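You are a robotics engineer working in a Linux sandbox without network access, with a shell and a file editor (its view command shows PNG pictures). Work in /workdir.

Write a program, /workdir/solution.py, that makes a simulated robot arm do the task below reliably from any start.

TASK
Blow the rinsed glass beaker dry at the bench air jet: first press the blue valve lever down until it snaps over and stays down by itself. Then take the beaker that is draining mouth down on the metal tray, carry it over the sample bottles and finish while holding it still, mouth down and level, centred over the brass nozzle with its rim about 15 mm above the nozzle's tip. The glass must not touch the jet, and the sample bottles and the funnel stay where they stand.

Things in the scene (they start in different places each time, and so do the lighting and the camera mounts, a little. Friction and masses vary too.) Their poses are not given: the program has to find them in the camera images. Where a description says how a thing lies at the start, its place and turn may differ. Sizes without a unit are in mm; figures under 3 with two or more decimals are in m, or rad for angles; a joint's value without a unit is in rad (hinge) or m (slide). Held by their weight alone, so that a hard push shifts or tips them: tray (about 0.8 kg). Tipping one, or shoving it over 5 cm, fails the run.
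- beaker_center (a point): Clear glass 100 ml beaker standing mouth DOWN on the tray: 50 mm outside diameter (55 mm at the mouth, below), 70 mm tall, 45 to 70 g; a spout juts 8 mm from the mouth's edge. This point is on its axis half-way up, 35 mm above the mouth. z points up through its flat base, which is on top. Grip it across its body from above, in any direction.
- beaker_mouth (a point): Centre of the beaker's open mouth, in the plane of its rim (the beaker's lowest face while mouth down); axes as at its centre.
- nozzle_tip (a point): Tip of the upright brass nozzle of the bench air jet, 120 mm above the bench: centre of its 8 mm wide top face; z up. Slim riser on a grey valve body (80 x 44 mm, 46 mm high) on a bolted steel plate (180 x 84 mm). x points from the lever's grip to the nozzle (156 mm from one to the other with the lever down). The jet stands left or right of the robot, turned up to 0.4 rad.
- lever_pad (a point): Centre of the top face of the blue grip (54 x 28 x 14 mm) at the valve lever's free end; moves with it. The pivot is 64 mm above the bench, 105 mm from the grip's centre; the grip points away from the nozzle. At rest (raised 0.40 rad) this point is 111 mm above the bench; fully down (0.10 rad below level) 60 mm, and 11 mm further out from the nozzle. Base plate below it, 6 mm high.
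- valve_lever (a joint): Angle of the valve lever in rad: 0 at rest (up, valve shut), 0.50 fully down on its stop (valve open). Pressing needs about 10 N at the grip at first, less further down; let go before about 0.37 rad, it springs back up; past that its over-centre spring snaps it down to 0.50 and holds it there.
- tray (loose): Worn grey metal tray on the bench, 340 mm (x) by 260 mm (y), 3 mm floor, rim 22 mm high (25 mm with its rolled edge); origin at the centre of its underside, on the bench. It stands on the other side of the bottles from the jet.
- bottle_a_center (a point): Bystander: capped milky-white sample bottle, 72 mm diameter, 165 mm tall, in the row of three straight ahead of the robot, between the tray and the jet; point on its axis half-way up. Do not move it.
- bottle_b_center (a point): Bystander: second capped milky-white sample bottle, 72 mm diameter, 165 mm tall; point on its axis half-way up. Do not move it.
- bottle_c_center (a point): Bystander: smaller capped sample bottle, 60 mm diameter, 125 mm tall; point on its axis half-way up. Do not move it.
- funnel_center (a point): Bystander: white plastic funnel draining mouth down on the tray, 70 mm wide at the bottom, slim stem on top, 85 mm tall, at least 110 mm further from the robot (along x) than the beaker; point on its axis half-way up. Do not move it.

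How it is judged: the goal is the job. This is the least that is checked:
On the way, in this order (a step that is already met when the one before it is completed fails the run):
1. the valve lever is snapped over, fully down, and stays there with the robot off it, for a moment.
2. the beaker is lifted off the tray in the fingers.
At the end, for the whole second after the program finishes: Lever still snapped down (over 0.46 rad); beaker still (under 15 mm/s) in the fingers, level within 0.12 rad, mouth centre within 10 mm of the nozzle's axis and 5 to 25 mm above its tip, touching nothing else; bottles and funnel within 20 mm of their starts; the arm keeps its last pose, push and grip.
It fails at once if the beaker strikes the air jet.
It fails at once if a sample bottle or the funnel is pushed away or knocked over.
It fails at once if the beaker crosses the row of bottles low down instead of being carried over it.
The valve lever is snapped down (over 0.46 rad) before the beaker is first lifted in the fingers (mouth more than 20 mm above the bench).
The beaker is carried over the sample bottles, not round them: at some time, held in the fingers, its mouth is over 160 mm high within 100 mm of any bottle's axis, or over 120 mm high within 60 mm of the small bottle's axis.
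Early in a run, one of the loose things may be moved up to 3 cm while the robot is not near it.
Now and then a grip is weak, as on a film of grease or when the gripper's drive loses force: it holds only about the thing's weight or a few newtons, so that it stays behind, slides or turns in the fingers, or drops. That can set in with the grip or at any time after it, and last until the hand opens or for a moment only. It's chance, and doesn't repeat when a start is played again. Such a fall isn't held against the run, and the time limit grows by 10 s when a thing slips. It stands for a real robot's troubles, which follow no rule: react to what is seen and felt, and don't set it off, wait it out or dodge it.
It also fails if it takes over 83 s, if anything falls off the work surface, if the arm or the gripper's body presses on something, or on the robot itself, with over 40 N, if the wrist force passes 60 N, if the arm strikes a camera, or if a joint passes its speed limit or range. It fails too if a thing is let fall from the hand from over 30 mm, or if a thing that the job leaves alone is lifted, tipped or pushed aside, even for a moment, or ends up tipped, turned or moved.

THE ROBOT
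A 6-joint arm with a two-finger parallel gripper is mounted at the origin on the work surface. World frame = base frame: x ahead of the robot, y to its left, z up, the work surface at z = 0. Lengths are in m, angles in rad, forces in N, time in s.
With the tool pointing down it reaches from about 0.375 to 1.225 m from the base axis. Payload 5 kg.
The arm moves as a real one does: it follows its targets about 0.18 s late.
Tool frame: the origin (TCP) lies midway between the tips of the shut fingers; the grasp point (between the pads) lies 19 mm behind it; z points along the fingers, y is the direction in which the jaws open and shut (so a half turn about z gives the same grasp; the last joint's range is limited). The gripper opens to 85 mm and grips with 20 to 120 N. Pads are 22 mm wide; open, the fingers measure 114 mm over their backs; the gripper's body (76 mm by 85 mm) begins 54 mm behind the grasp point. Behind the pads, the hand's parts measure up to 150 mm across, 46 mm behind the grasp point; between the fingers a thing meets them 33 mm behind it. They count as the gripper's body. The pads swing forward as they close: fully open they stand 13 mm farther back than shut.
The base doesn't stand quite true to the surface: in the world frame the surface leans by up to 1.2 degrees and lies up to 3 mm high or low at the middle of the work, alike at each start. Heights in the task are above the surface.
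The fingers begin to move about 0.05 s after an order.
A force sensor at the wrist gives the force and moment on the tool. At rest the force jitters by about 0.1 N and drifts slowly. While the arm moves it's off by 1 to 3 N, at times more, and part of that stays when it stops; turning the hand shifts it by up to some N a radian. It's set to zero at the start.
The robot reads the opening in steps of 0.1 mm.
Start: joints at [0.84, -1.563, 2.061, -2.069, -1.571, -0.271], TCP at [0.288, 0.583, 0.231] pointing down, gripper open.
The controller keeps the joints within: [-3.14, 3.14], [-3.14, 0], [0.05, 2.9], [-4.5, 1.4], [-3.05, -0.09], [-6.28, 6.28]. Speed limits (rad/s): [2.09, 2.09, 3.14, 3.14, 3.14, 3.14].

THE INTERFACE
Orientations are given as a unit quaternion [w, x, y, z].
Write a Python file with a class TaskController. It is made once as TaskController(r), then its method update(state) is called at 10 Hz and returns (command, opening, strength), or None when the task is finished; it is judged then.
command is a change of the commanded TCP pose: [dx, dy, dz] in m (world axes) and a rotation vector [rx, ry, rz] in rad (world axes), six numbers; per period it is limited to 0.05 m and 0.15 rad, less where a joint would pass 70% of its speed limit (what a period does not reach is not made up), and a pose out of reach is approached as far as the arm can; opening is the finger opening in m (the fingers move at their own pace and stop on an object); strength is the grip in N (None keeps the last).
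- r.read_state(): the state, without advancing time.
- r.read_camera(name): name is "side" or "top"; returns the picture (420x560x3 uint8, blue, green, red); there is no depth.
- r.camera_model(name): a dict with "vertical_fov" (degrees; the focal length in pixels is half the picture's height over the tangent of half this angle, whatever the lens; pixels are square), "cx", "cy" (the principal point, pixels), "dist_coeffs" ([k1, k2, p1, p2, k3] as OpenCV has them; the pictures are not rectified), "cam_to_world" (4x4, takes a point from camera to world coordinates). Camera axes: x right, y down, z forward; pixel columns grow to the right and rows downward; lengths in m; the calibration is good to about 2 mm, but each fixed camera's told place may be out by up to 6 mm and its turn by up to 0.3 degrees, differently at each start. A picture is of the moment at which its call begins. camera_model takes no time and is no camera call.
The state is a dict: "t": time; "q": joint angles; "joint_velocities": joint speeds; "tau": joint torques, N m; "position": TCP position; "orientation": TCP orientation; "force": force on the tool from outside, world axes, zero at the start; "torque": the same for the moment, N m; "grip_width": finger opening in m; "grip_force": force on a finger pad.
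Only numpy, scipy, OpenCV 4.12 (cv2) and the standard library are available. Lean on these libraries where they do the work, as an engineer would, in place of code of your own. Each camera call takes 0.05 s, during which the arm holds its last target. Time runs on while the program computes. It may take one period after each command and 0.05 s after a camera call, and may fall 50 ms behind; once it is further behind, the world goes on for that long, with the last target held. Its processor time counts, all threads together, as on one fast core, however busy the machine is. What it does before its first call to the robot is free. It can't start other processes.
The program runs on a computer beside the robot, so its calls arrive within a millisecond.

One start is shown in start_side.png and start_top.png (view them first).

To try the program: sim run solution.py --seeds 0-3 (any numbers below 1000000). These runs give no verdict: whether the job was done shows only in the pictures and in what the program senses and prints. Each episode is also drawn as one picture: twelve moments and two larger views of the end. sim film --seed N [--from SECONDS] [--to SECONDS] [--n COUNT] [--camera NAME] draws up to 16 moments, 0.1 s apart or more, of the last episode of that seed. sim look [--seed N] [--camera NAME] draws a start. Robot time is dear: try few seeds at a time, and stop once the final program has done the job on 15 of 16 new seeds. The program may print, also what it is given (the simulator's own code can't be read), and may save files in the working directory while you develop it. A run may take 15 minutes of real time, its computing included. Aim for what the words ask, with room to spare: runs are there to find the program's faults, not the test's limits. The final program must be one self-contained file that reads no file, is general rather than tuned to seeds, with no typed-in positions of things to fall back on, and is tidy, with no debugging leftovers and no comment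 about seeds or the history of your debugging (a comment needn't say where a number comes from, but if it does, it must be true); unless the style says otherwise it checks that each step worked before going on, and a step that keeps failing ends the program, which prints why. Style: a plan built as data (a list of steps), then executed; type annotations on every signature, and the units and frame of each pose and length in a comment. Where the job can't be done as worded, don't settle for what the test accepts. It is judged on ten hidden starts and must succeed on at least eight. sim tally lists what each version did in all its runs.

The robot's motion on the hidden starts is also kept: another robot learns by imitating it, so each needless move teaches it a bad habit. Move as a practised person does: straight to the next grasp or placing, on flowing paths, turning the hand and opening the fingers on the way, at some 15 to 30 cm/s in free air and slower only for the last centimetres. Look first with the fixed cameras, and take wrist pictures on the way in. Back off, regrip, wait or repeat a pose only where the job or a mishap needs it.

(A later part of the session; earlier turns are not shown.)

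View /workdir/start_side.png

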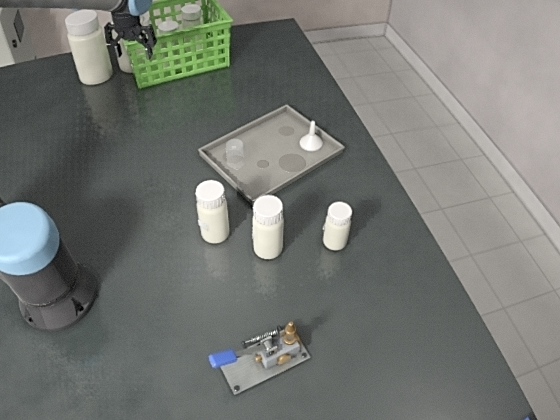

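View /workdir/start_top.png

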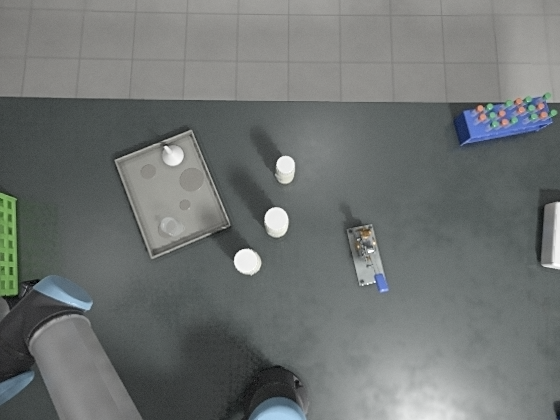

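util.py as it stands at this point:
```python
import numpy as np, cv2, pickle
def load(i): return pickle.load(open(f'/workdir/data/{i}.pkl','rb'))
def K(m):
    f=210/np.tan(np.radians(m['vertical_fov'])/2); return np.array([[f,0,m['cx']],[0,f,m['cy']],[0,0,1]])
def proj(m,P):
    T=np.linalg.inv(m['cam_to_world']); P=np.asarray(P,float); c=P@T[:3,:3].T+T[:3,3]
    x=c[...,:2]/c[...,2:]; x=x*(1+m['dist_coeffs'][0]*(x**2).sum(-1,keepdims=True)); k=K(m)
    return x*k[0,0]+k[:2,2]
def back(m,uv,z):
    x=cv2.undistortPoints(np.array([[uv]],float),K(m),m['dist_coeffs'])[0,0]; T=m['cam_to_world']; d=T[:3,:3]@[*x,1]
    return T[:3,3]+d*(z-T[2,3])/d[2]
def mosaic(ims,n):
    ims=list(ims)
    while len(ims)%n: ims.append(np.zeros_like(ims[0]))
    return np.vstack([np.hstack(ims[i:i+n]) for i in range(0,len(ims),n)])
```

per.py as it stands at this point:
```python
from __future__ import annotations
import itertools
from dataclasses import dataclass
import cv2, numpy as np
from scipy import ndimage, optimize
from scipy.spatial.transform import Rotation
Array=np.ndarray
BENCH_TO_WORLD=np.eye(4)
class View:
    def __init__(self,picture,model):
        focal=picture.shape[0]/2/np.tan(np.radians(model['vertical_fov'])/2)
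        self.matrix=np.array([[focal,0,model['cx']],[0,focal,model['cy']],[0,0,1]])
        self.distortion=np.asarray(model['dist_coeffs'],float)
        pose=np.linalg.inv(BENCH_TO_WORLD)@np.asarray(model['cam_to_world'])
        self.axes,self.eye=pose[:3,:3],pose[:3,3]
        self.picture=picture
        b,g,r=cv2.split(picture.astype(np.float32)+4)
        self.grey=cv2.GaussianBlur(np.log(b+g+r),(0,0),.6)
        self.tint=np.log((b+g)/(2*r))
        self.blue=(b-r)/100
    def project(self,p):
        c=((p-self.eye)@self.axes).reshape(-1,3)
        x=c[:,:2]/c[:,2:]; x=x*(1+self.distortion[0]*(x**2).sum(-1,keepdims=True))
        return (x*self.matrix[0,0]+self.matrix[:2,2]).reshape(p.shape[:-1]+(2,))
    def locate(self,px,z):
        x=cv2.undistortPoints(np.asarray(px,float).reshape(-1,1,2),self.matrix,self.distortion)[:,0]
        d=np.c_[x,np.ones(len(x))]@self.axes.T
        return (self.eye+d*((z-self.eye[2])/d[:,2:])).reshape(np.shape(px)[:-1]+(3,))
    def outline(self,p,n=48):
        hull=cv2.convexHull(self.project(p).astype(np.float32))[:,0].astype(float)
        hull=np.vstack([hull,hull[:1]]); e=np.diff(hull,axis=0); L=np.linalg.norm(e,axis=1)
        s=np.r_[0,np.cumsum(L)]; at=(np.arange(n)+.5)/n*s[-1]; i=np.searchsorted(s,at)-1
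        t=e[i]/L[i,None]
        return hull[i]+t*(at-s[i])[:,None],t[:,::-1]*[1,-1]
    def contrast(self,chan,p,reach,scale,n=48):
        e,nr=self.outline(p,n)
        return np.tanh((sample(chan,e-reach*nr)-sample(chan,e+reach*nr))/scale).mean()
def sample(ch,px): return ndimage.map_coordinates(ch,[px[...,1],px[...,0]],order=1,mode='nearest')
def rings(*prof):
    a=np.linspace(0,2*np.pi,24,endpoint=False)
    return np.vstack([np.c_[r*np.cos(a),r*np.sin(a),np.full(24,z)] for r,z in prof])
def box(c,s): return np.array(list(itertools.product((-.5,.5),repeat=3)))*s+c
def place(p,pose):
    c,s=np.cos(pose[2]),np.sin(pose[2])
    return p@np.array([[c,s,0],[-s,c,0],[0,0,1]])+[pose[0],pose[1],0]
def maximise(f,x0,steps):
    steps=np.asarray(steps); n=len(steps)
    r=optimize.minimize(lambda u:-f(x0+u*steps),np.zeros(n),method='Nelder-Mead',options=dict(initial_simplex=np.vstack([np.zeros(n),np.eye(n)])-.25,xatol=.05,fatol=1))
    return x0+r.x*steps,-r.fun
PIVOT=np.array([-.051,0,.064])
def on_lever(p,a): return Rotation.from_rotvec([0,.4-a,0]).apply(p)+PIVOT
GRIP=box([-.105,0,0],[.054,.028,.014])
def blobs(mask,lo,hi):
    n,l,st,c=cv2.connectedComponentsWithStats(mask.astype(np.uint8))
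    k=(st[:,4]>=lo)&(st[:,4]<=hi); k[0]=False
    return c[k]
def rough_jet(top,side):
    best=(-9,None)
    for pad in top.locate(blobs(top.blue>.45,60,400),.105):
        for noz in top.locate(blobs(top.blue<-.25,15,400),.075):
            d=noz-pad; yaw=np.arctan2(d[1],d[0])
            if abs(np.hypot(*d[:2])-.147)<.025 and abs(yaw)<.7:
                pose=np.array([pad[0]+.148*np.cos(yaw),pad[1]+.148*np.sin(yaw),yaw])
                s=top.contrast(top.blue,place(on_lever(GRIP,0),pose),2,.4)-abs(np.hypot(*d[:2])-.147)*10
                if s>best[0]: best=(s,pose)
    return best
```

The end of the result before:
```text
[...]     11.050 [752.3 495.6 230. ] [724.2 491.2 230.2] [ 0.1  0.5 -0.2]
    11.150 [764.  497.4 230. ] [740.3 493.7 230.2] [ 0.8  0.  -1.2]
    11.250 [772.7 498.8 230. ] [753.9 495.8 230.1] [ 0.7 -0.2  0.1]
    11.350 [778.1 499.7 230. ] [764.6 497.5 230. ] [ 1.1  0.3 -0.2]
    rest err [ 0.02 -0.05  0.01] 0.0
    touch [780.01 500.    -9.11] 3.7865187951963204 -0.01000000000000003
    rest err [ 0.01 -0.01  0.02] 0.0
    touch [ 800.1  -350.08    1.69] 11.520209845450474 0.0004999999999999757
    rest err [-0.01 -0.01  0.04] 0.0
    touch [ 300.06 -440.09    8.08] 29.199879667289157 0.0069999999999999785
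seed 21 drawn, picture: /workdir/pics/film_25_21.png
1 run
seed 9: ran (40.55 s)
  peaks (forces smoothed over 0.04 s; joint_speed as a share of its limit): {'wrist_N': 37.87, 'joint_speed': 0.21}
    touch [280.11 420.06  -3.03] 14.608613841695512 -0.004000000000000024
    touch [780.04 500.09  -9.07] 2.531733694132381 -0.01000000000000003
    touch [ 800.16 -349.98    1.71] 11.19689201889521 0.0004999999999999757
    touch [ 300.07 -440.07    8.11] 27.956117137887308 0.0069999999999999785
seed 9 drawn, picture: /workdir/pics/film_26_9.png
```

```bash
cd /workdir; cat > solution.py <<'E'
"""Open the bench air jet and hold the rinsed beaker over its nozzle.

Unless a comment says otherwise, lengths are in m, angles in rad, forces in N, times in s,
and points are in the bench frame: the world frame leaned so that the bench top is z = 0.
A flat pose is (x, y, yaw) in that frame. The hand always points down; its yaw is the
heading of the tool's x axis, so the jaws open at right angles to the yaw.
"""
from __future__ import annotations

import itertools
from dataclasses import dataclass
from typing import Any, Callable, Iterator, Sequence

import cv2
import numpy as np
from scipy import optimize
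from scipy.spatial.transform import Rotation

Array = np.ndarray
Motion = Iterator[None]  # yields once per control period

cv2.setNumThreads(1)

# ------------------------------------------------------------------ work cell and shapes

PERIOD = 0.1  # s
# Bench top in the world frame, measured by touching it: z = 0.0057 - 0.0106 x - 0.0132 y.
BENCH_AXES = Rotation.from_rotvec([-0.0132, 0.0106, 0.0]).as_matrix()
BENCH_ORIGIN = np.array([0.0, 0.0, 0.0057])  # m, world frame
UP = np.array([0.0, 0.0, 1.0])


def rings(*profile: tuple[float, float]) -> Array:
    """Points on a round upright body, from (radius, height) pairs in m, in its own frame."""
    turn = np.linspace(0, 2 * np.pi, 24, endpoint=False)
    return np.vstack([np.c_[r * np.cos(turn), r * np.sin(turn), np.full(24, z)] for r, z in profile])


def box(centre: Sequence[float], size: Sequence[float]) -> Array:
    """Corners of a box; centre and size in m, in its owner's frame."""
    return np.array(list(itertools.product((-0.5, 0.5), repeat=3))) * size + centre


def place(points: Array, pose: Sequence[float]) -> Array:
    """Bench-frame places (m) of points given in the frame of a thing at a flat pose."""
    cos, sin = np.cos(pose[2]), np.sin(pose[2])
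    return points @ np.array([[cos, sin, 0], [-sin, cos, 0], [0, 0, 1]]) + [pose[0], pose[1], 0]


# Shapes in m, each in its own frame with the origin on its axis at its foot.
BEAKER = rings((0.0275, 0.0), (0.025, 0.008), (0.025, 0.070))
BEAKER_BASE = rings((0.0245, 0.070))
FUNNEL = rings((0.035, 0.0), (0.010, 0.042))
BOTTLE_SIZES = ((0.036, 0.165), (0.036, 0.165), (0.030, 0.125))  # radius, height
TRAY = box((0, 0, 0.0125), (0.346, 0.266, 0.025))
TRAY_INSIDE = box((0, 0, 0.0125), (0.325, 0.245, 0.020))
TRAY_FLOOR = 0.003  # m above the bench

# The jet's frame: origin on the bench under the nozzle, x from the grip to the nozzle; m.
NOZZLE_HEIGHT = 0.120
NOZZLE_HEAD = rings((0.004, NOZZLE_HEIGHT), (0.010, 0.098), (0.010, 0.088))
PLATE = box((-0.070, 0, 0.006), (0.180, 0.084, 0.0))
PIVOT = np.array([-0.051, 0.0, 0.064])
GRIP = box((-0.105, 0, 0), (0.054, 0.028, 0.014))  # from the pivot, lever level
GRIP_TOP = np.array([-0.105, 0.0, 0.007])  # from the pivot, lever level
LEVER_LEVEL, LEVER_PRESSED, LEVER_STOP = 0.40, 0.45, 0.50  # lever angles, rad


def on_lever(points: Array, angle: float) -> Array:
    """Jet-frame places (m) of points fixed to the lever, at a lever angle in rad."""
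    return Rotation.from_rotvec([0, LEVER_LEVEL - angle, 0]).apply(points) + PIVOT


def bottle_shape(radius: float, height: float) -> Array:
    """Points on a capped bottle of this radius and height (m), in its own frame."""
    return rings((radius, 0.0), (radius, height - 0.03), (radius - 0.004, height))


class StepFailed(Exception):
    """A step did not work; the message says why."""


# ------------------------------------------------------------------------------- vision


class View:
    """One picture, as colour maps, with its camera's geometry in the bench frame."""

    def __init__(self, picture: Array, model: dict[str, Any]) -> None:
        focal = picture.shape[0] / 2 / np.tan(np.radians(model["vertical_fov"]) / 2)  # pixels
        self.matrix = np.array([[focal, 0, model["cx"]], [0, focal, model["cy"]], [0, 0, 1]])
        self.distortion = np.asarray(model["dist_coeffs"], float)
        pose = np.asarray(model["cam_to_world"])
        self.axes = BENCH_AXES.T @ pose[:3, :3]
        self.eye = (pose[:3, 3] - BENCH_ORIGIN) @ BENCH_AXES  # m
        blue, green, red = cv2.split(picture.astype(np.float32) + 4)
        self.light = cv2.GaussianBlur(np.log(blue + green + red), (0, 0), 0.6)
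        self.tint = np.log((blue + green) / (2 * red))  # bench and glass high, tray low
        self.blue = (blue - red) / 100  # lever grip high, brass low

    def project(self, points: Array) -> Array:
        """Pixels of points (m); unlike cv2.projectPoints it spends no time on Jacobians."""
        local = (points - self.eye) @ self.axes
        x, y = local[..., 0] / local[..., 2], local[..., 1] / local[..., 2]
        k1, k2, p1, p2, k3 = self.distortion
        r2 = x * x + y * y
        gain = 1 + r2 * (k1 + r2 * (k2 + r2 * k3)) + 2 * (p1 * y + p2 * x)
        return np.stack([x * gain + p2 * r2, y * gain + p1 * r2], -1) * self.matrix[0, 0] + self.matrix[:2, 2]

    def blobs(self, mask: Array, least_area: int, height: float) -> list[Array]:
        """Places (m) of a mask's small blobs, taken to lie at this height (m)."""
        _, _, stats, centres = cv2.connectedComponentsWithStats(mask.astype(np.uint8))
        places = []
        for area, centre in zip(stats[1:, cv2.CC_STAT_AREA], centres[1:]):
            if least_area <= area <= 400:
                ideal = cv2.undistortPoints(centre.reshape(1, 1, 2), self.matrix, self.distortion)
                ray = self.axes @ np.r_[ideal.ravel(), 1]
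                places.append(self.eye + ray * (height - self.eye[2]) / ray[2])
        return places

    def outline(self, shape: Array, count: int = 48) -> tuple[Array, Array]:
        """Evenly spaced points (m) on a convex shape's silhouette, and outward picture normals."""
        pixels = self.project(shape)
        order = cv2.convexHull(pixels.astype(np.float32), returnPoints=False)[:, 0]
        order = np.r_[order, order[0]]
        sides = np.diff(pixels[order], axis=0)
        lengths = np.linalg.norm(sides, axis=1)
        run = np.r_[0, np.cumsum(lengths)]
        at = (np.arange(count) + 0.5) / count * run[-1]
        i = np.searchsorted(run, at) - 1
        points = shape[order[i]] + np.diff(shape[order], axis=0)[i] * ((at - run[i]) / lengths[i])[:, None]
        return points, (sides[i] / lengths[i, None])[:, ::-1] * [1, -1]

    def edge_steps(self, channel: Array, points: Array, normals: Array, reach: float) -> Array:
        """Inside minus outside value, `reach` pixels either way of outline points (m)."""
        pixels = self.project(points)
        inside, outside = (
            cv2.remap(channel, (pixels + side * reach * normals).astype(np.float32), None,
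                      cv2.INTER_LINEAR, borderMode=cv2.BORDER_REPLICATE) for side in (-1, 1))
        return inside - outside

    def contrast(self, channel: Array, shape: Array, reach: float, full: float,
                 shifts: Array = np.zeros((1, 3))) -> Array:
        """How well (-1 to 1) a shape stands out of a colour map, at each shift (m).

        A step across the outline counts for little more once it exceeds `full`, so that
        glints and things in front cannot outvote the rest of the outline.
        """
        points, normals = self.outline(shape)
        return np.tanh(self.edge_steps(channel, points + shifts[:, None], normals, reach) / full).mean(1)


def grid(half_x: float, half_y: float, step: float) -> Array:
    """Level shifts (m) covering a rectangle about zero."""
    x, y = np.meshgrid(*(np.arange(-round(h / step), round(h / step) + 1) * step for h in (half_x, half_y)))
    return np.c_[x.ravel(), y.ravel(), np.zeros(x.size)]


def climb(score: Callable[[Array], float], start: Array, steps: Sequence[float]) -> Array:
    """The nearest maximum of a score; `steps` are first strides, in the units of `start`."""
    simplex = np.vstack([np.zeros(len(steps)), np.eye(len(steps))]) - 0.25
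    best = optimize.minimize(lambda u: -score(start + u * steps), simplex[0], method="Nelder-Mead",
                             options={"initial_simplex": simplex, "xatol": 0.08, "fatol": 1.0})
    return start + best.x * steps


def grip_contrast(view: View, jet: Array, angle: float) -> float:
    """How well the blue grip shows at this lever angle (rad), for a jet at this flat pose."""
    return float(view.contrast(view.blue, place(on_lever(GRIP, angle), jet), 2.0, 0.6)[0])


def fit_jet(view: View, guess: Array) -> Array:
    """The jet's flat pose as this one camera has it, from plate, grip and nozzle."""
    brass, grip = -view.blue, on_lever(GRIP, 0.0)

    def colours(pose: Array, reach: float) -> Array:
        return (view.contrast(view.blue, place(grip, pose), reach, 0.8, shifts)
                + 0.5 * view.contrast(brass, place(NOZZLE_HEAD, pose), reach, 0.5, shifts))

    def whole(pose: Array, reach: float) -> float:
        return float(colours(pose, reach)[0] + 2 * view.contrast(view.light, place(PLATE, pose), reach, 0.5)[0])

    shifts = grid(0.02, 0.02, 0.002)
    pose = guess + shifts[colours(guess, 2.0).argmax()]
    shifts = np.zeros((1, 3))
    pose = climb(lambda p: whole(p, 2.0), pose, (0.004, 0.004, 0.04))
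    return climb(lambda p: whole(p, 1.0), pose, (0.002, 0.002, 0.02))


def find_jet(top: View) -> Array:
    """The jet's rough flat pose: a blue blob with a brass blob the right distance beyond it."""
    grip = on_lever(GRIP, 0.0).mean(0)
    poses = []
    for blue, brass in itertools.product(top.blobs(top.blue > 0.4, 50, grip[2]),
                                         top.blobs(top.blue < -0.25, 15, 0.075)):
        dx, dy, _ = brass - blue
        yaw = np.arctan2(dy, dx)
        if abs(np.hypot(dx, dy) + grip[0]) < 0.025 and abs(yaw) < 0.7:
            poses.append(np.r_[(blue - place(grip, (0, 0, yaw)))[:2], yaw])
    if not poses:
        raise StepFailed("the air jet is not to be seen")
    return max(poses, key=lambda pose: grip_contrast(top, pose, 0.0)
               + top.contrast(-top.blue, place(NOZZLE_HEAD, pose), 2.0, 0.5)[0])


def find_bottles(views: Sequence[View]) -> Array:
    """Rows of (x, y, radius, height) in m for the three bottles straight ahead of the robot."""
    middle, shifts = np.array([0.6, 0.0, 0.0]), grid(0.3, 0.12, 0.006)  # strip searched, m
    scores = {size: np.mean([v.contrast(v.light, bottle_shape(*size) + middle, 3.0, 0.4, shifts) for v in views], 0)
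              for size in set(BOTTLE_SIZES)}
    missing, bottles = list(BOTTLE_SIZES), []
    while missing:
        size = max(missing, key=lambda s: scores[s].max())
        if scores[size].max() < 0.4:
            raise StepFailed("a sample bottle is not to be seen")
        shift = shifts[scores[size].argmax()]
        bottles.append([*(middle + shift)[:2], *size])
        missing.remove(size)
        for score in scores.values():
            score[np.linalg.norm(shifts - shift, axis=1) < 0.06] = -1
    return np.array(bottles)


def fit_tray(view: View, centre: Sequence[float], shifts: Array, yaws: Array) -> Array:
    """The tray's flat pose: the best of these shifts (m) from `centre` (x, y) and yaws (rad)."""
    warmth = -view.tint
    scores = np.array([view.contrast(warmth, place(TRAY, (*centre, yaw)), 4.0, 0.08, shifts) for yaw in yaws])
    turn, shift = np.unravel_index(scores.argmax(), scores.shape)
    return np.r_[centre + shifts[shift, :2], yaws[turn]]


def tray_tint(view: View, tray: Array) -> Array:
    """The tint map with all that is outside the tray (at this flat pose) painted like its floor."""
    inside = np.zeros(view.tint.shape, np.uint8)
    cv2.fillConvexPoly(inside, cv2.convexHull(view.project(place(TRAY_INSIDE, tray)).astype(np.int32)), 1)
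    return np.where(inside, view.tint, np.median(view.tint[inside > 0]))


@dataclass
class TraySighting:
    """What stands on the tray; beaker and funnel are their mouths' centres, m."""

    tray: Array  # flat pose
    funnel: Array
    beakers: list[Array]  # as each camera has it
    score: float


def sight_tray(views: Sequence[View], tray: Array) -> TraySighting:
    """Find beaker and funnel on a tray that lies within 4 cm of this flat pose."""
    trays = [fit_tray(v, tray[:2], grid(0.04, 0.04, 0.004), tray[2] + np.arange(-2, 3) * 0.04) for v in views]
    tints = [tray_tint(v, pose) for v, pose in zip(views, trays)]
    tray = np.mean(trays, 0)
    middle = np.r_[tray[:2], TRAY_FLOOR]
    shifts = place(grid(0.144, 0.108, 0.006), (0, 0, tray[2]))
    glassy = np.mean([2 * v.contrast(tint, BEAKER + middle, 3.0, 0.02, shifts)
                      + v.contrast(v.light, BEAKER_BASE + middle, 1.5, 0.05, shifts)
                      for v, tint in zip(views, tints)], 0) / 3
    white = np.mean([2 * v.contrast(v.light, FUNNEL + middle, 2.5, 0.3, shifts)
                     + v.contrast(tint, FUNNEL + middle, 2.5, 0.02, shifts)
                     for v, tint in zip(views, tints)], 0) / 3
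    # Each looks a little like the other, so they are chosen as the best pair that stands apart.
    glass, plastic = np.argsort(-glassy)[:150], np.argsort(-white)[:150]
    apart = np.linalg.norm(shifts[glass, None] - shifts[plastic], axis=2) > 0.055
    pairs = (glassy[glass, None] + white[plastic]) * apart
    i, j = np.unravel_index(pairs.argmax(), pairs.shape)
    rough, near, beakers = middle + shifts[glass[i]], grid(0.014, 0.014, 0.001), []
    for v, tint in zip(views, tints):
        score = (3 * v.contrast(tint, BEAKER + rough, 2.0, 0.04, near)
                 + v.contrast(v.light, BEAKER + rough, 1.0, 0.06, near)
                 + v.contrast(v.light, BEAKER_BASE + rough, 1.0, 0.06, near))
        beakers.append(rough + near[score.argmax()])
    return TraySighting(tray, middle + shifts[plastic[j]], beakers, float(glassy[glass[i]]))


# ------------------------------------------------------------------------ path planning

CRUISE_HEIGHT = 0.230  # TCP above the bench, m: a held beaker clears the bottles by 35 mm
CRUISE_SPEED, NEAR_SPEED = 0.28, 0.07  # m/s, in free air and over the last centimetres
ACCELERATION = 0.6  # m/s^2
TURN_RATE = 0.9  # rad/s
LEAST_RADIUS = 0.43  # m from the base axis that paths keep to
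MOUTH_BELOW_TCP = 0.030  # m, for a beaker as it is gripped

# The hand as stacked blocks: half length along the jaws, half width, underside above the TCP; m.
SHUT_HAND = np.array([[0.018, 0.014, 0.0], [0.065, 0.020, 0.035], [0.075, 0.038, 0.065]])
OPEN_HAND = np.array([[0.057, 0.014, 0.0], [0.075, 0.020, 0.045], [0.075, 0.038, 0.065]])
LADEN_HAND = np.vstack([OPEN_HAND, [0.030, 0.030, -MOUTH_BELOW_TCP]])


def clearance(poses: Array, hand: Array, obstacles: Array) -> Array:
    """Least gap (m) at each TCP pose (x, y, z, yaw) to upright cylinders (x, y, radius, height)."""
    dx, dy = (obstacles[:, k] - poses[:, k, None] for k in (0, 1))
    cos, sin = np.cos(poses[:, 3:]), np.sin(poses[:, 3:])
    along, across = np.abs(dy * cos - dx * sin), np.abs(dx * cos + dy * sin)
    gaps = []
    for half_length, half_width, underside in hand:
        beside = np.hypot(np.maximum(along - half_length, 0), np.maximum(across - half_width, 0)) - obstacles[:, 2]
        gaps.append(np.maximum(beside, poses[:, 2:3] + underside - obstacles[:, 3]).min(1))
    return np.min(gaps, 0)


def roomy_yaw(tcp: Array, liked: float, hand: Array, obstacles: Array) -> float:
    """The yaw nearest to `liked` (rad) that leaves the hand room with its TCP here (m)."""
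    turns = np.linspace(-np.pi / 2, np.pi / 2, 37)
    gaps = clearance(np.c_[np.tile(tcp, (len(turns), 1)), liked + turns], hand, obstacles)
    return float(liked + turns[(np.minimum(gaps, 0.035) - 0.004 * np.abs(turns)).argmax()])


def rounded(corners: Sequence[Array], cuts: Sequence[tuple[float, float]]) -> Array:
    """Points 2 mm apart along a polyline (m), each bend cut by (before, after) lengths in m."""
    u = np.linspace(0, 1, 40)[:, None]
    points = [corners[0]]
    for before, corner, after, (cut_in, cut_out) in zip(corners, corners[1:], corners[2:], cuts):
        back, on = points[-1] - corner, after - corner
        share = 1.0 if after is corners[-1] else 0.5
        first = back * min(1.0, cut_in / max(np.linalg.norm(back), 1e-9))
        last = on * min(share, cut_out / max(np.linalg.norm(on), 1e-9))
        points.extend(corner + (1 - u) ** 2 * first + u ** 2 * last)
    points = np.array([*points, corners[-1]])
    run = np.r_[0, np.cumsum(np.linalg.norm(np.diff(points, axis=0), axis=1))]
    at = np.linspace(0, run[-1], int(run[-1] / 0.002) + 3)
    return np.c_[tuple(np.interp(at, run, points[:, k]) for k in range(3))]


def with_yaw(points: Array, start: float, end: float) -> Array:
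    """TCP poses (x, y, z, yaw) along points (m), turning while the hand travels sideways."""
    run = np.r_[0, np.cumsum(np.linalg.norm(np.diff(points[:, :2], axis=0), axis=1) + 1e-4)]
    u = np.minimum(run / run[-1] / 0.9, 1)
    return np.c_[points, start + (end - start) * u * u * (3 - 2 * u)]


def arch(start: Array, end: Array, hand: Array, obstacles: Array, straight: float,
         via: Array | None = None) -> Array:
    """TCP poses (x, y, z, yaw) up, across and down, with the widest bends that clear the obstacles.

    The last `straight` m go straight down; the path passes over `via` (x, y) if that is given.
    """
    chord = end[:2] - start[:2]
    nearest = start[:2] + chord * np.clip(-start[:2] @ chord / max(chord @ chord, 1e-9), 0, 1)
    radius = np.linalg.norm(nearest)
    if via is None and radius < min(LEAST_RADIUS, np.linalg.norm(start[:2]), np.linalg.norm(end[:2])) - 0.01:
        via = nearest * (LEAST_RADIUS + 0.02) / radius
    level = [start[:2], end[:2]] if via is None else [start[:2], via, end[:2]]
    corners = [start[:3], *(np.r_[xy, CRUISE_HEIGHT] for xy in level), end[:3]]
    rise, fall = max(CRUISE_HEIGHT - start[2] - 0.02, 0.0), max(CRUISE_HEIGHT - end[2] - straight, 0.0)
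    wanted = min(0.03, clearance(np.array([start, end]), hand, obstacles).min() - 0.002)
    widths = (0.2, 0.12, 0.07, 0.03, 0.01)
    for out, down in sorted(itertools.product(widths, widths), key=lambda w: -w[0] * w[1]):
        cuts = [(rise, out), *[(0.2, 0.2)] * (via is not None), (down, fall)]
        poses = with_yaw(rounded(corners, cuts), start[3], end[3])
        if clearance(poses[::3], hand, obstacles).min() >= wanted:
            break
    return poses


def timed(poses: Array, slow_length: float) -> Array:
    """One TCP pose (x, y, z, yaw) per period along a path whose last `slow_length` m are slow."""
    steps = np.diff(poses, axis=0)
    lengths = np.maximum(np.linalg.norm(steps[:, :3], axis=1), 1e-9)
    run = np.r_[0, np.cumsum(lengths)]
    bend = np.linalg.norm(np.gradient(steps[:, :3] / lengths[:, None], axis=0), axis=1) / lengths
    limit = np.minimum(np.sqrt(1.5 * ACCELERATION / (bend + 1e-6)), TURN_RATE * lengths / (np.abs(steps[:, 3]) + 1e-9))
    limit = np.minimum(limit, np.where(run[-1] - run[1:] < slow_length, NEAR_SPEED, CRUISE_SPEED))
    squared = np.r_[0, limit[:-1] ** 2, 0]
    gain = 2 * ACCELERATION * run
    squared = np.minimum(np.minimum.accumulate(squared - gain) + gain,
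                         np.minimum.accumulate((squared + gain)[::-1])[::-1] - gain)
    speed = np.sqrt(np.maximum(squared, 0))
    times = np.r_[0, np.cumsum(2 * lengths / np.maximum(speed[1:] + speed[:-1], 1e-6))]
    ticks = np.linspace(0, times[-1], int(times[-1] / PERIOD) + 2)[1:]
    return np.c_[tuple(np.interp(ticks, times, poses[:, k]) for k in range(4))]
E
cp solution.py base.py
cat > t4.py <<'E'
import base as S, time, numpy as np, pickle
from util import load
np.set_printoptions(precision=1,suppress=True,linewidth=200)
D=[];E=[]
for i in range(24):
    d=load(i); t=[time.process_time()]
    V=[S.View(d['img'][c][0],d['model'][c]) for c in('top','side')]; t.append(time.process_time())
    g=S.find_jet(V[0]); J=[S.fit_jet(v,g) for v in V]; t.append(time.process_time())
    B=S.find_bottles(V); t.append(time.process_time())
    tr=S.fit_tray(V[0],np.array([.58,-.3*np.sign(g[1])]),S.grid(.2,.2,.0125),np.arange(-7,8)*.1); t.append(time.process_time())
    s=S.sight_tray(V,tr); t.append(time.process_time())
    D.append(np.r_[(J[0]-J[1])*1e3,(s.beakers[0]-s.beakers[1])[:2]*1e3])
    pad=S.place(S.on_lever(S.GRIP_TOP,.45),J[0]); b=s.beakers[0]
    print(i,J[0]*1e3,D[-1],b[:2]*1e3,'fun',(s.funnel-b)[:2]*1e3,'%.2f'%s.score,np.diff(t)*1e3,np.array([np.linalg.norm(B[:,:2]-p[:2],axis=1).min() for p in(pad,J[0],b)])*1e3)
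D=np.array(D); print(D.mean(0),D.std(0),(D[:,:2]-D[:,3:]).std(0))
E
OMP_NUM_THREADS=1 python3 t4.py
```

```text
0 [ 682.2 -134.8   83.8] [-2.   1.7  2.1  8.   3. ] [455.8 153. ] fun [217.7  -4.3] 0.69 [ 11.2 126.4 120.3  57.  115.5] [161.2 124.4 159.1]
1 [477.8 308.6 270.5] [-9.4 18.6 34.1 -4.  13. ] [ 548.1 -260.9] fun [183.7  95.4] 0.71 [  9.  153.   95.3  49.5  85. ] [307.8 299.9 264.2]
2 [ 597.  -245.7 -252.8] [  0.7  -4.9 -10.5   3.   -2. ] [585.2 265. ] fun [154.3  47.8] 0.85 [  5.2 118.2  86.7  61.6  84.1] [224.8 203.9 233. ]
3 [ 682.3 -233.4  -28.2] [12.2 -2.6 -9.2 -2.   3. ] [395.1 241.9] fun [174.  45.] 0.91 [  6.5 122.   97.3  67.3  90.4] [211.5 257.5 277.4]
4 [619.7 210.7 231.1] [  1.9  -2.9 -48.3  -2.    4. ] [ 580.  -290.9] fun [157.4  96.3] 0.83 [  6.1 142.6  96.9  68.5  98. ] [193.8 204.5 285.6]
5 [660.7 257.9 -72.5] [-0.8 -1.5 12.5 -1.   3. ] [ 538.8 -312.4] fun [112.8 -12.9] 0.56 [  7.4 162.5  96.7  71.2 100.4] [265.3 203.9 294.7]
6 [ 543.8 -135.3  150.7] [-7.1 -5.2 14.5 -5.  -3. ] [456.4 300.4] fun [154.2  65.1] 0.84 [  6.8 118.5 105.7  81.9  90.8] [129.  154.7 302.2]
7 [ 531.7 -200.2 -396.9] [ 1.6 -3.6  4.8  1.  -4. ] [600.8 223.5] fun [ 95.2 -49. ] 0.88 [  5.6 102.3  88.1  58.5  94.2] [152.8 189.3 223.8]
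8 [ 620.7 -187.7  -48.1] [-1.1  6.   6.4  3.   8. ] [479.3 287.4] fun [160.3  49.6] 0.76 [  6.7 113.5  99.6  66.2  99.7] [165.4 184.8 305.4]
9 [ 536.1 -120.4  284.6] [11.3 -0.2 -9.4 15.  -1. ] [586.6 295.3] fun [ 157.5 -119.9] 0.47 [ 5.9 95.  92.1 58.3 88.2] [147.9 126.5 293.1]
10 [558.  234.1 141.2] [-10.3 -13.1 -11.2   0.   -6. ] [ 520.1 -286.7] fun [ 73.4 -76.5] 0.73 [  5.1 113.8  96.7  66.6  99.3] [218.1 218.2 304.5]
11 [ 495.2  343.3 -345.9] [-8.6 -3.8  0.7 -9.  -1. ] [ 515.  -396.5] fun [116.  10.] 0.72 [  7.7 138.3 106.3  56.6 110.1] [376.  309.8 368.4]
12 [ 626.4 -274.1  126.8] [14.4  1.6 -6.1 11.   1. ] [508.6 253.6] fun [ 59.7 -74.9] 0.83 [  7.5 134.5 108.4  63.8 107. ] [288.9 288.3 252.4]
13 [574.1 181.4  97.9] [-3.1  1.1  8.3  9.   0. ] [ 508.5 -395.7] fun [154.7   8.7] 0.83 [  9.   99.2 102.6  76.1  98.3] [204.6 145.6 364.4]
14 [ 559.  -313.9  210.3] [-0.   7.7 -4.6  1.  12. ] [540.5 274.9] fun [104.2  60.6] 0.73 [  7.2 104.2  95.7  63.8  93.6] [343.3 326.6 242.5]
15 [ 537.8 -313.4  176.1] [12.7  4.7 16.3  3.   3. ] [383.4 245. ] fun [235.2  23.1] 0.69 [  6.5 127.8 115.7  59.8 101. ] [338.2 295.7 255.7]
16 [562.9 166.1 292.1] [-3.6 -0.2 22.7 -9.   2. ] [ 530.3 -106.3] fun [212.3  15.2] 0.85 [  6.6 136.  104.4  61.   88.2] [115.8 130.3 153.3]
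17 [ 596.8 -323.6  -57. ] [-7.6  7.3  5.9 -3.   6. ] [470.9 324.9] fun [108.4  53.7] 0.84 [  5.5  94.5 103.1  51.8  86.8] [307.1 304.9 301.6]
18 [ 652.7 -315.   109.8] [10.4 -0.9  4.8  0.  -8. ] [613.  212.5] fun [143.  73.] 0.72 [  9.1 127.3 128.3  72.7  91.6] [328.3 267.7 228.6]
19 [ 588.9 -164.2  229. ] [  2.2   5.  -11.1   2.    4. ] [553.1 242.9] fun [174.1  73.3] 0.90 [  7.5 127.9  94.3  67.5  94.7] [206.1 147.4 258.4]
20 [ 524.2 -226.3 -322.1] [-4.2  0.8  2.6 -1.   6. ] [496.6 281.6] fun [202.1   8.3] 0.90 [  5.8 105.7 104.   71.9  90.8] [157.1 204.6 318.2]
21 [ 523.9 -217.2  -56.2] [19.9  9.6  8.5 12.  17. ] [661.1 284. ] fun [  22.  -111.4] 0.74 [  9.3 141.2  94.7  63.2  90.4] [239.6 226.5 297.4]
22 [ 522.4 -322.   278.7] [ 8.5  1.6 15.1  4.   0. ] [583.2 365.1] fun [151.8 -83.2] 0.84 [  7.7 154.7 100.3  62.4 105.7] [375.9 279.2 384.7]
23 [ 501.2 -269.4 -246.1] [ 3.2  0.5 -2.5 11.   1. ] [559.9 254.8] fun [179.5 -21.8] 0.81 [  5.6 107.8  97.3  56.6 101.2] [240.1 283.1 237.6]
[1.7 1.1 1.9 2.  2.5] [ 8.2  6.1 15.3  6.2  5.7] [6.6 3.7]
```

```bash
cd /workdir; cat > t5.py <<'E'
import base as S, numpy as np
from util import load
np.set_printoptions(precision=2,suppress=True,linewidth=200)
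for i in (15,21,0):
    d=load(i); V=[S.View(d['img'][c][0],d['model'][c]) for c in('top','side')]
    g=S.find_jet(V[0])
    for v in V:
        J=S.fit_jet(v,g); print(i,g*1e3,J*1e3); sh=S.place(S.grid(.014,0,.002),(0,0,J[2]))
        print(v.contrast(v.light,S.place(S.PLATE,J),1,.5,sh)); print(v.contrast(v.blue,S.place(S.on_lever(S.GRIP,0),J),1,.8,sh)); print(v.contrast(-v.blue,S.place(S.NOZZLE_HEAD,J),1,.5,sh))
E
python3 t5.py
```

```text
15 [ 527.62 -313.31  191.23] [ 537.82 -313.39  176.07]
[0.53 0.51 0.48 0.45 0.45 0.53 0.66 0.73 0.73 0.66 0.55 0.49 0.48 0.49 0.49]
[0.3  0.31 0.32 0.32 0.31 0.29 0.26 0.23 0.21 0.18 0.16 0.15 0.14 0.12 0.11]
[ 0.26  0.29  0.31  0.3   0.27  0.22  0.17  0.11  0.06  0.   -0.04 -0.07 -0.09 -0.09 -0.09]
15 [ 527.62 -313.31  191.23] [ 525.12 -318.12  159.81]
[0.4  0.42 0.44 0.44 0.45 0.46 0.48 0.49 0.47 0.39 0.38 0.48 0.63 0.66 0.56]
[0.13 0.14 0.15 0.17 0.2  0.23 0.25 0.26 0.26 0.25 0.23 0.21 0.18 0.16 0.14]
[ 0.04  0.07  0.1   0.13  0.18  0.24  0.29  0.31  0.29  0.23  0.15  0.08  0.02 -0.02 -0.06]
21 [ 513.05 -214.38  -34.02] [ 523.92 -217.23  -56.19]
[0.49 0.51 0.48 0.46 0.46 0.52 0.59 0.66 0.64 0.58 0.49 0.44 0.43 0.44 0.46]
[0.33 0.35 0.35 0.35 0.33 0.31 0.28 0.25 0.23 0.21 0.19 0.17 0.16 0.15 0.13]
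[ 0.37  0.37  0.35  0.34  0.33  0.29  0.23  0.16  0.1   0.05 -0.   -0.04 -0.07 -0.09 -0.09]
21 [ 513.05 -214.38  -34.02] [ 504.   -226.86  -64.65]
[0.23 0.22 0.23 0.23 0.24 0.27 0.3  0.31 0.28 0.22 0.18 0.26 0.45 0.52 0.45]
[0.13 0.15 0.17 0.19 0.22 0.25 0.28 0.31 0.32 0.31 0.28 0.25 0.23 0.2  0.17]
[-0.1  -0.02  0.04  0.11  0.18  0.28  0.37  0.42  0.38  0.36  0.29  0.16  0.04 -0.04 -0.08]
0 [ 682.47 -133.5    93.23] [ 682.19 -134.82   83.78]
[0.49 0.49 0.49 0.49 0.52 0.55 0.58 0.59 0.58 0.57 0.58 0.62 0.67 0.66 0.61]
[0.19 0.21 0.23 0.26 0.28 0.3  0.32 0.32 0.32 0.31 0.28 0.26 0.25 0.24 0.22]
[0.27 0.31 0.34 0.36 0.38 0.4  0.41 0.41 0.39 0.35 0.3  0.23 0.16 0.09 0.03]
0 [ 682.47 -133.5    93.23] [ 684.22 -136.55   81.71]
[0.39 0.4  0.39 0.35 0.33 0.36 0.49 0.59 0.59 0.49 0.36 0.3  0.29 0.3  0.33]
[0.25 0.28 0.3  0.31 0.31 0.29 0.25 0.22 0.19 0.16 0.14 0.13 0.12 0.11 0.1 ]
[ 0.33  0.39  0.42  0.4   0.35  0.27  0.18  0.08 -0.   -0.06 -0.1  -0.11 -0.11 -0.1  -0.08]
```

```bash
cd /workdir; sed -i 's/PLATE = box((-0.070/PLATE = box((-0.060/' base.py; OMP_NUM_THREADS=1 python3 t4.py | cut -c1-70 | tail -26
cat > ctl.py <<'E'


# ---------------------------------------------------------------------------- the robot

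OPEN, SHUT = 0.085, 0.0  # finger openings, m
GRIP_STRENGTH = 50.0  # N


class TaskController:
    def __init__(self, r: Any) -> None:
        self.robot = r
        self.state = r.read_state()
        tool_x = Rotation.from_quat(self.state["orientation"], scalar_first=True).apply([1, 0, 0])
        self.target = np.r_[self.tcp(), np.arctan2(tool_x[1], tool_x[0])]
        self.opening = OPEN
        self.phase = ''
        self.run = self.execute()

    def update(self, state):
        self.state, before = state, self.target
        try:
            next(self.run)
        except StopIteration:
            return None
        change = self.target - before
        return np.r_[BENCH_AXES @ change[:3], 0, 0, change[3]], self.opening, GRIP_STRENGTH

    def tcp(self):
        return (self.state["position"] - BENCH_ORIGIN) @ BENCH_AXES

    def look(self, name):
        return View(self.robot.read_camera(name), self.robot.camera_model(name))

    def settle(self, within):
        for _ in range(10):
            if np.linalg.norm(self.tcp() - self.target[:3]) < within:
                return
            yield

    def execute(self):
        views = [self.look("top"), self.look("side")]
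        guess = find_jet(views[0]); jets = [fit_jet(v, guess) for v in views]; jet = np.mean(jets, 0)
        bottles = find_bottles(views)
        tray = fit_tray(views[0], np.array([.58, -.3 * np.sign(jet[1])]), grid(.2, .2, .0125), np.arange(-7, 8) * .1)
        seen = sight_tray(views, tray); beaker = np.mean(seen.beakers, 0)
        self.info = dict(jets=jets, beakers=seen.beakers, tray=seen.tray, funnel=seen.funnel, bottles=bottles)
        obstacles = np.vstack([bottles, [*jet[:2], .015, .12], [*seen.funnel[:2], .035, .025], [*seen.funnel[:2], .02, .045], [*seen.funnel[:2], .007, .088]])
        self.phase = 'press'; self.opening = SHUT
        a, b = (place(on_lever(GRIP_TOP, k), jet) for k in (0, LEVER_PRESSED))
        yaw = roomy_yaw(b, jet[2] + np.pi / 2, SHUT_HAND, obstacles)
        path = arch(self.target, np.r_[a, yaw], SHUT_HAND, obstacles, 0.025)
        path = np.vstack([path, np.linspace(np.r_[a, yaw], np.r_[b, yaw], 24)[1:]])
        for self.target in timed(path, .06): yield
        yield from self.settle(.002)
        self.phase = 'reach'
        g = beaker + UP * MOUTH_BELOW_TCP
        d = beaker - views[1].eye
        yaw = roomy_yaw(g, np.arctan2(d[1], d[0]), OPEN_HAND, obstacles)
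        for self.target in timed(arch(self.target, np.r_[g, yaw], OPEN_HAND, obstacles, 0.06), .025):
            if self.tcp()[2] > .18: self.opening = OPEN
            yield
        yield from self.settle(.003)
        self.phase = 'grip'; self.opening = SHUT
        for _ in range(8): yield
        self.phase = 'carry'
        e = np.r_[jet[:2], .135 + MOUTH_BELOW_TCP]; d = e - views[1].eye
        yaw = roomy_yaw(e, np.arctan2(d[1], d[0]), LADEN_HAND, bottles)
        for self.target in timed(arch(self.target, np.r_[e, yaw], LADEN_HAND, obstacles, 0.015), .02): yield
        self.phase = 'hold'
        for _ in range(6): yield
E
cat > rec.py <<'E'

import pickle, os
_Base = TaskController
class TaskController(_Base):
    def __init__(s, r):
        s.log=[]; s.n=0
        super().__init__(r)
    def update(s, st):
        out = super().update(st); s.n+=1
        e=dict(st=s.robot.read_state(),phase=s.phase,target=s.target)
        if s.n%3==1 or out is None:
            e['side']=s.robot.read_camera('side')
            if s.phase in('press','reach'): e['top']=s.robot.read_camera('top')
        s.log.append(e)
        if out is None:
            m={c:s.robot.camera_model(c) for c in('top','side')}
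            name='%d'%(m['top']['cam_to_world'][0,3]*1e6)
            pickle.dump(dict(log=s.log,model=m,info=s.info),open(f'/workdir/data/r{name}.pkl','wb')); print(name)
        return out
E
cat base.py ctl.py rec.py > dev.py; sim run dev.py --seeds 0-1
```

```text
0 [ 682.6 -134.6   85. ] [7.4 2.8 6.1 8.  3. ] [455.8 153. ] fun [217.
1 [483.8 309.5 263.6] [-6.2 18.7 19.8 -4.  13. ] [ 548.1 -260.9] fun [
2 [ 598.6 -245.5 -246.9] [ 0.  -4.5 -5.6  3.  -2. ] [585.2 265. ] fun 
3 [ 673.  -232.7  -21.1] [ 0.7 -1.9 -3.8 -2.   3. ] [395.1 241.9] fun 
4 [610.9 208.8 230.2] [  0.7  -2.2 -48.7  -2.    4. ] [ 580.  -290.9] 
5 [663.  257.  -81.1] [ 1.1 -3.  -2.9 -1.   3. ] [ 538.8 -312.4] fun [
6 [ 547.6 -135.1  150.6] [-4.6 -5.1 15.1 -5.  -3. ] [456.4 300.4] fun 
7 [ 535.1 -201.1 -392.6] [ 1.4 -3.8  2.7  1.  -4. ] [600.8 223.5] fun 
8 [ 624.9 -188.3  -51.9] [ 2.1  4.5 -6.3  3.   8. ] [479.3 287.4] fun 
9 [ 538.4 -119.9  287.6] [ 9.9  0.2  0.5 15.  -1. ] [586.6 295.3] fun 
10 [562.4 235.7 148.6] [ 2.3 -9.1 12.2  0.  -6. ] [ 520.1 -286.7] fun 
11 [ 499.3  342.3 -340. ] [-7.  -3.1 12.9 -9.  -1. ] [ 515.  -396.5] f
12 [ 617.4 -275.2  130.2] [ 3.9  0.  -6.5 11.   1. ] [508.6 253.6] fun
13 [580.  181.6  93.7] [10.1  3.7 18.8  9.   0. ] [ 508.5 -395.7] fun 
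14 [ 549.6 -315.7  215.2] [-1.1  8.6 11.8  1.  12. ] [540.5 274.9] fun
15 [ 528.8 -314.9  177.9] [2.3 2.  5.7 3.  3. ] [383.4 245. ] fun [235
16 [566.9 168.  301.5] [-7.6  0.4 44.  -9.   2. ] [ 530.3 -106.3] fun 
17 [ 599.8 -323.5  -55.9] [-5.6  7.4  3.  -3.   6. ] [470.9 324.9] fun
18 [ 643.8 -316.   111.7] [ 1.3 -2.5 -1.3  0.  -8. ] [613.  212.5] fun
19 [ 579.8 -166.3  229.7] [ 2.2  5.2 -7.7  2.   4. ] [553.1 242.9] fun
20 [ 529.6 -228.  -312.7] [-2.4 -0.5  5.6 -1.   6. ] [496.6 281.6] fun
21 [ 514.6 -216.6  -56.5] [ 8.5  9.8  3.4 12.  17. ] [661.1 284. ] fun
22 [ 513.5 -324.8  279.7] [-0.4 -1.9  5.6  4.   0. ] [583.2 365.1] fun
23 [ 505.9 -270.2 -243.3] [ 5.6 -0.  -2.8 11.   1. ] [559.9 254.8] fun
[1.  1.1 3.4 2.  2.5] [ 4.9  5.8 15.6  6.2  5.7] [2.7 3.4]
seed 0: ran (16.19 s, 0.19 s of it while the program computed)
  peaks (forces smoothed over 0.04 s; joint_speed as a share of its limit): {'wrist_N': 11.92, 'joint_speed': 0.28}
  printed:
    381443
seed 1: ran (16.7 s, 0.4 s of it while the program computed)
  peaks (forces smoothed over 0.04 s; joint_speed as a share of its limit): {'wrist_N': 11.97, 'joint_speed': 0.41}
  printed:
    364189
seed 0 drawn, picture: /workdir/pics/film_28_0.png
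seed 1 drawn, picture: /workdir/pics/film_28_1.png
2 run
```

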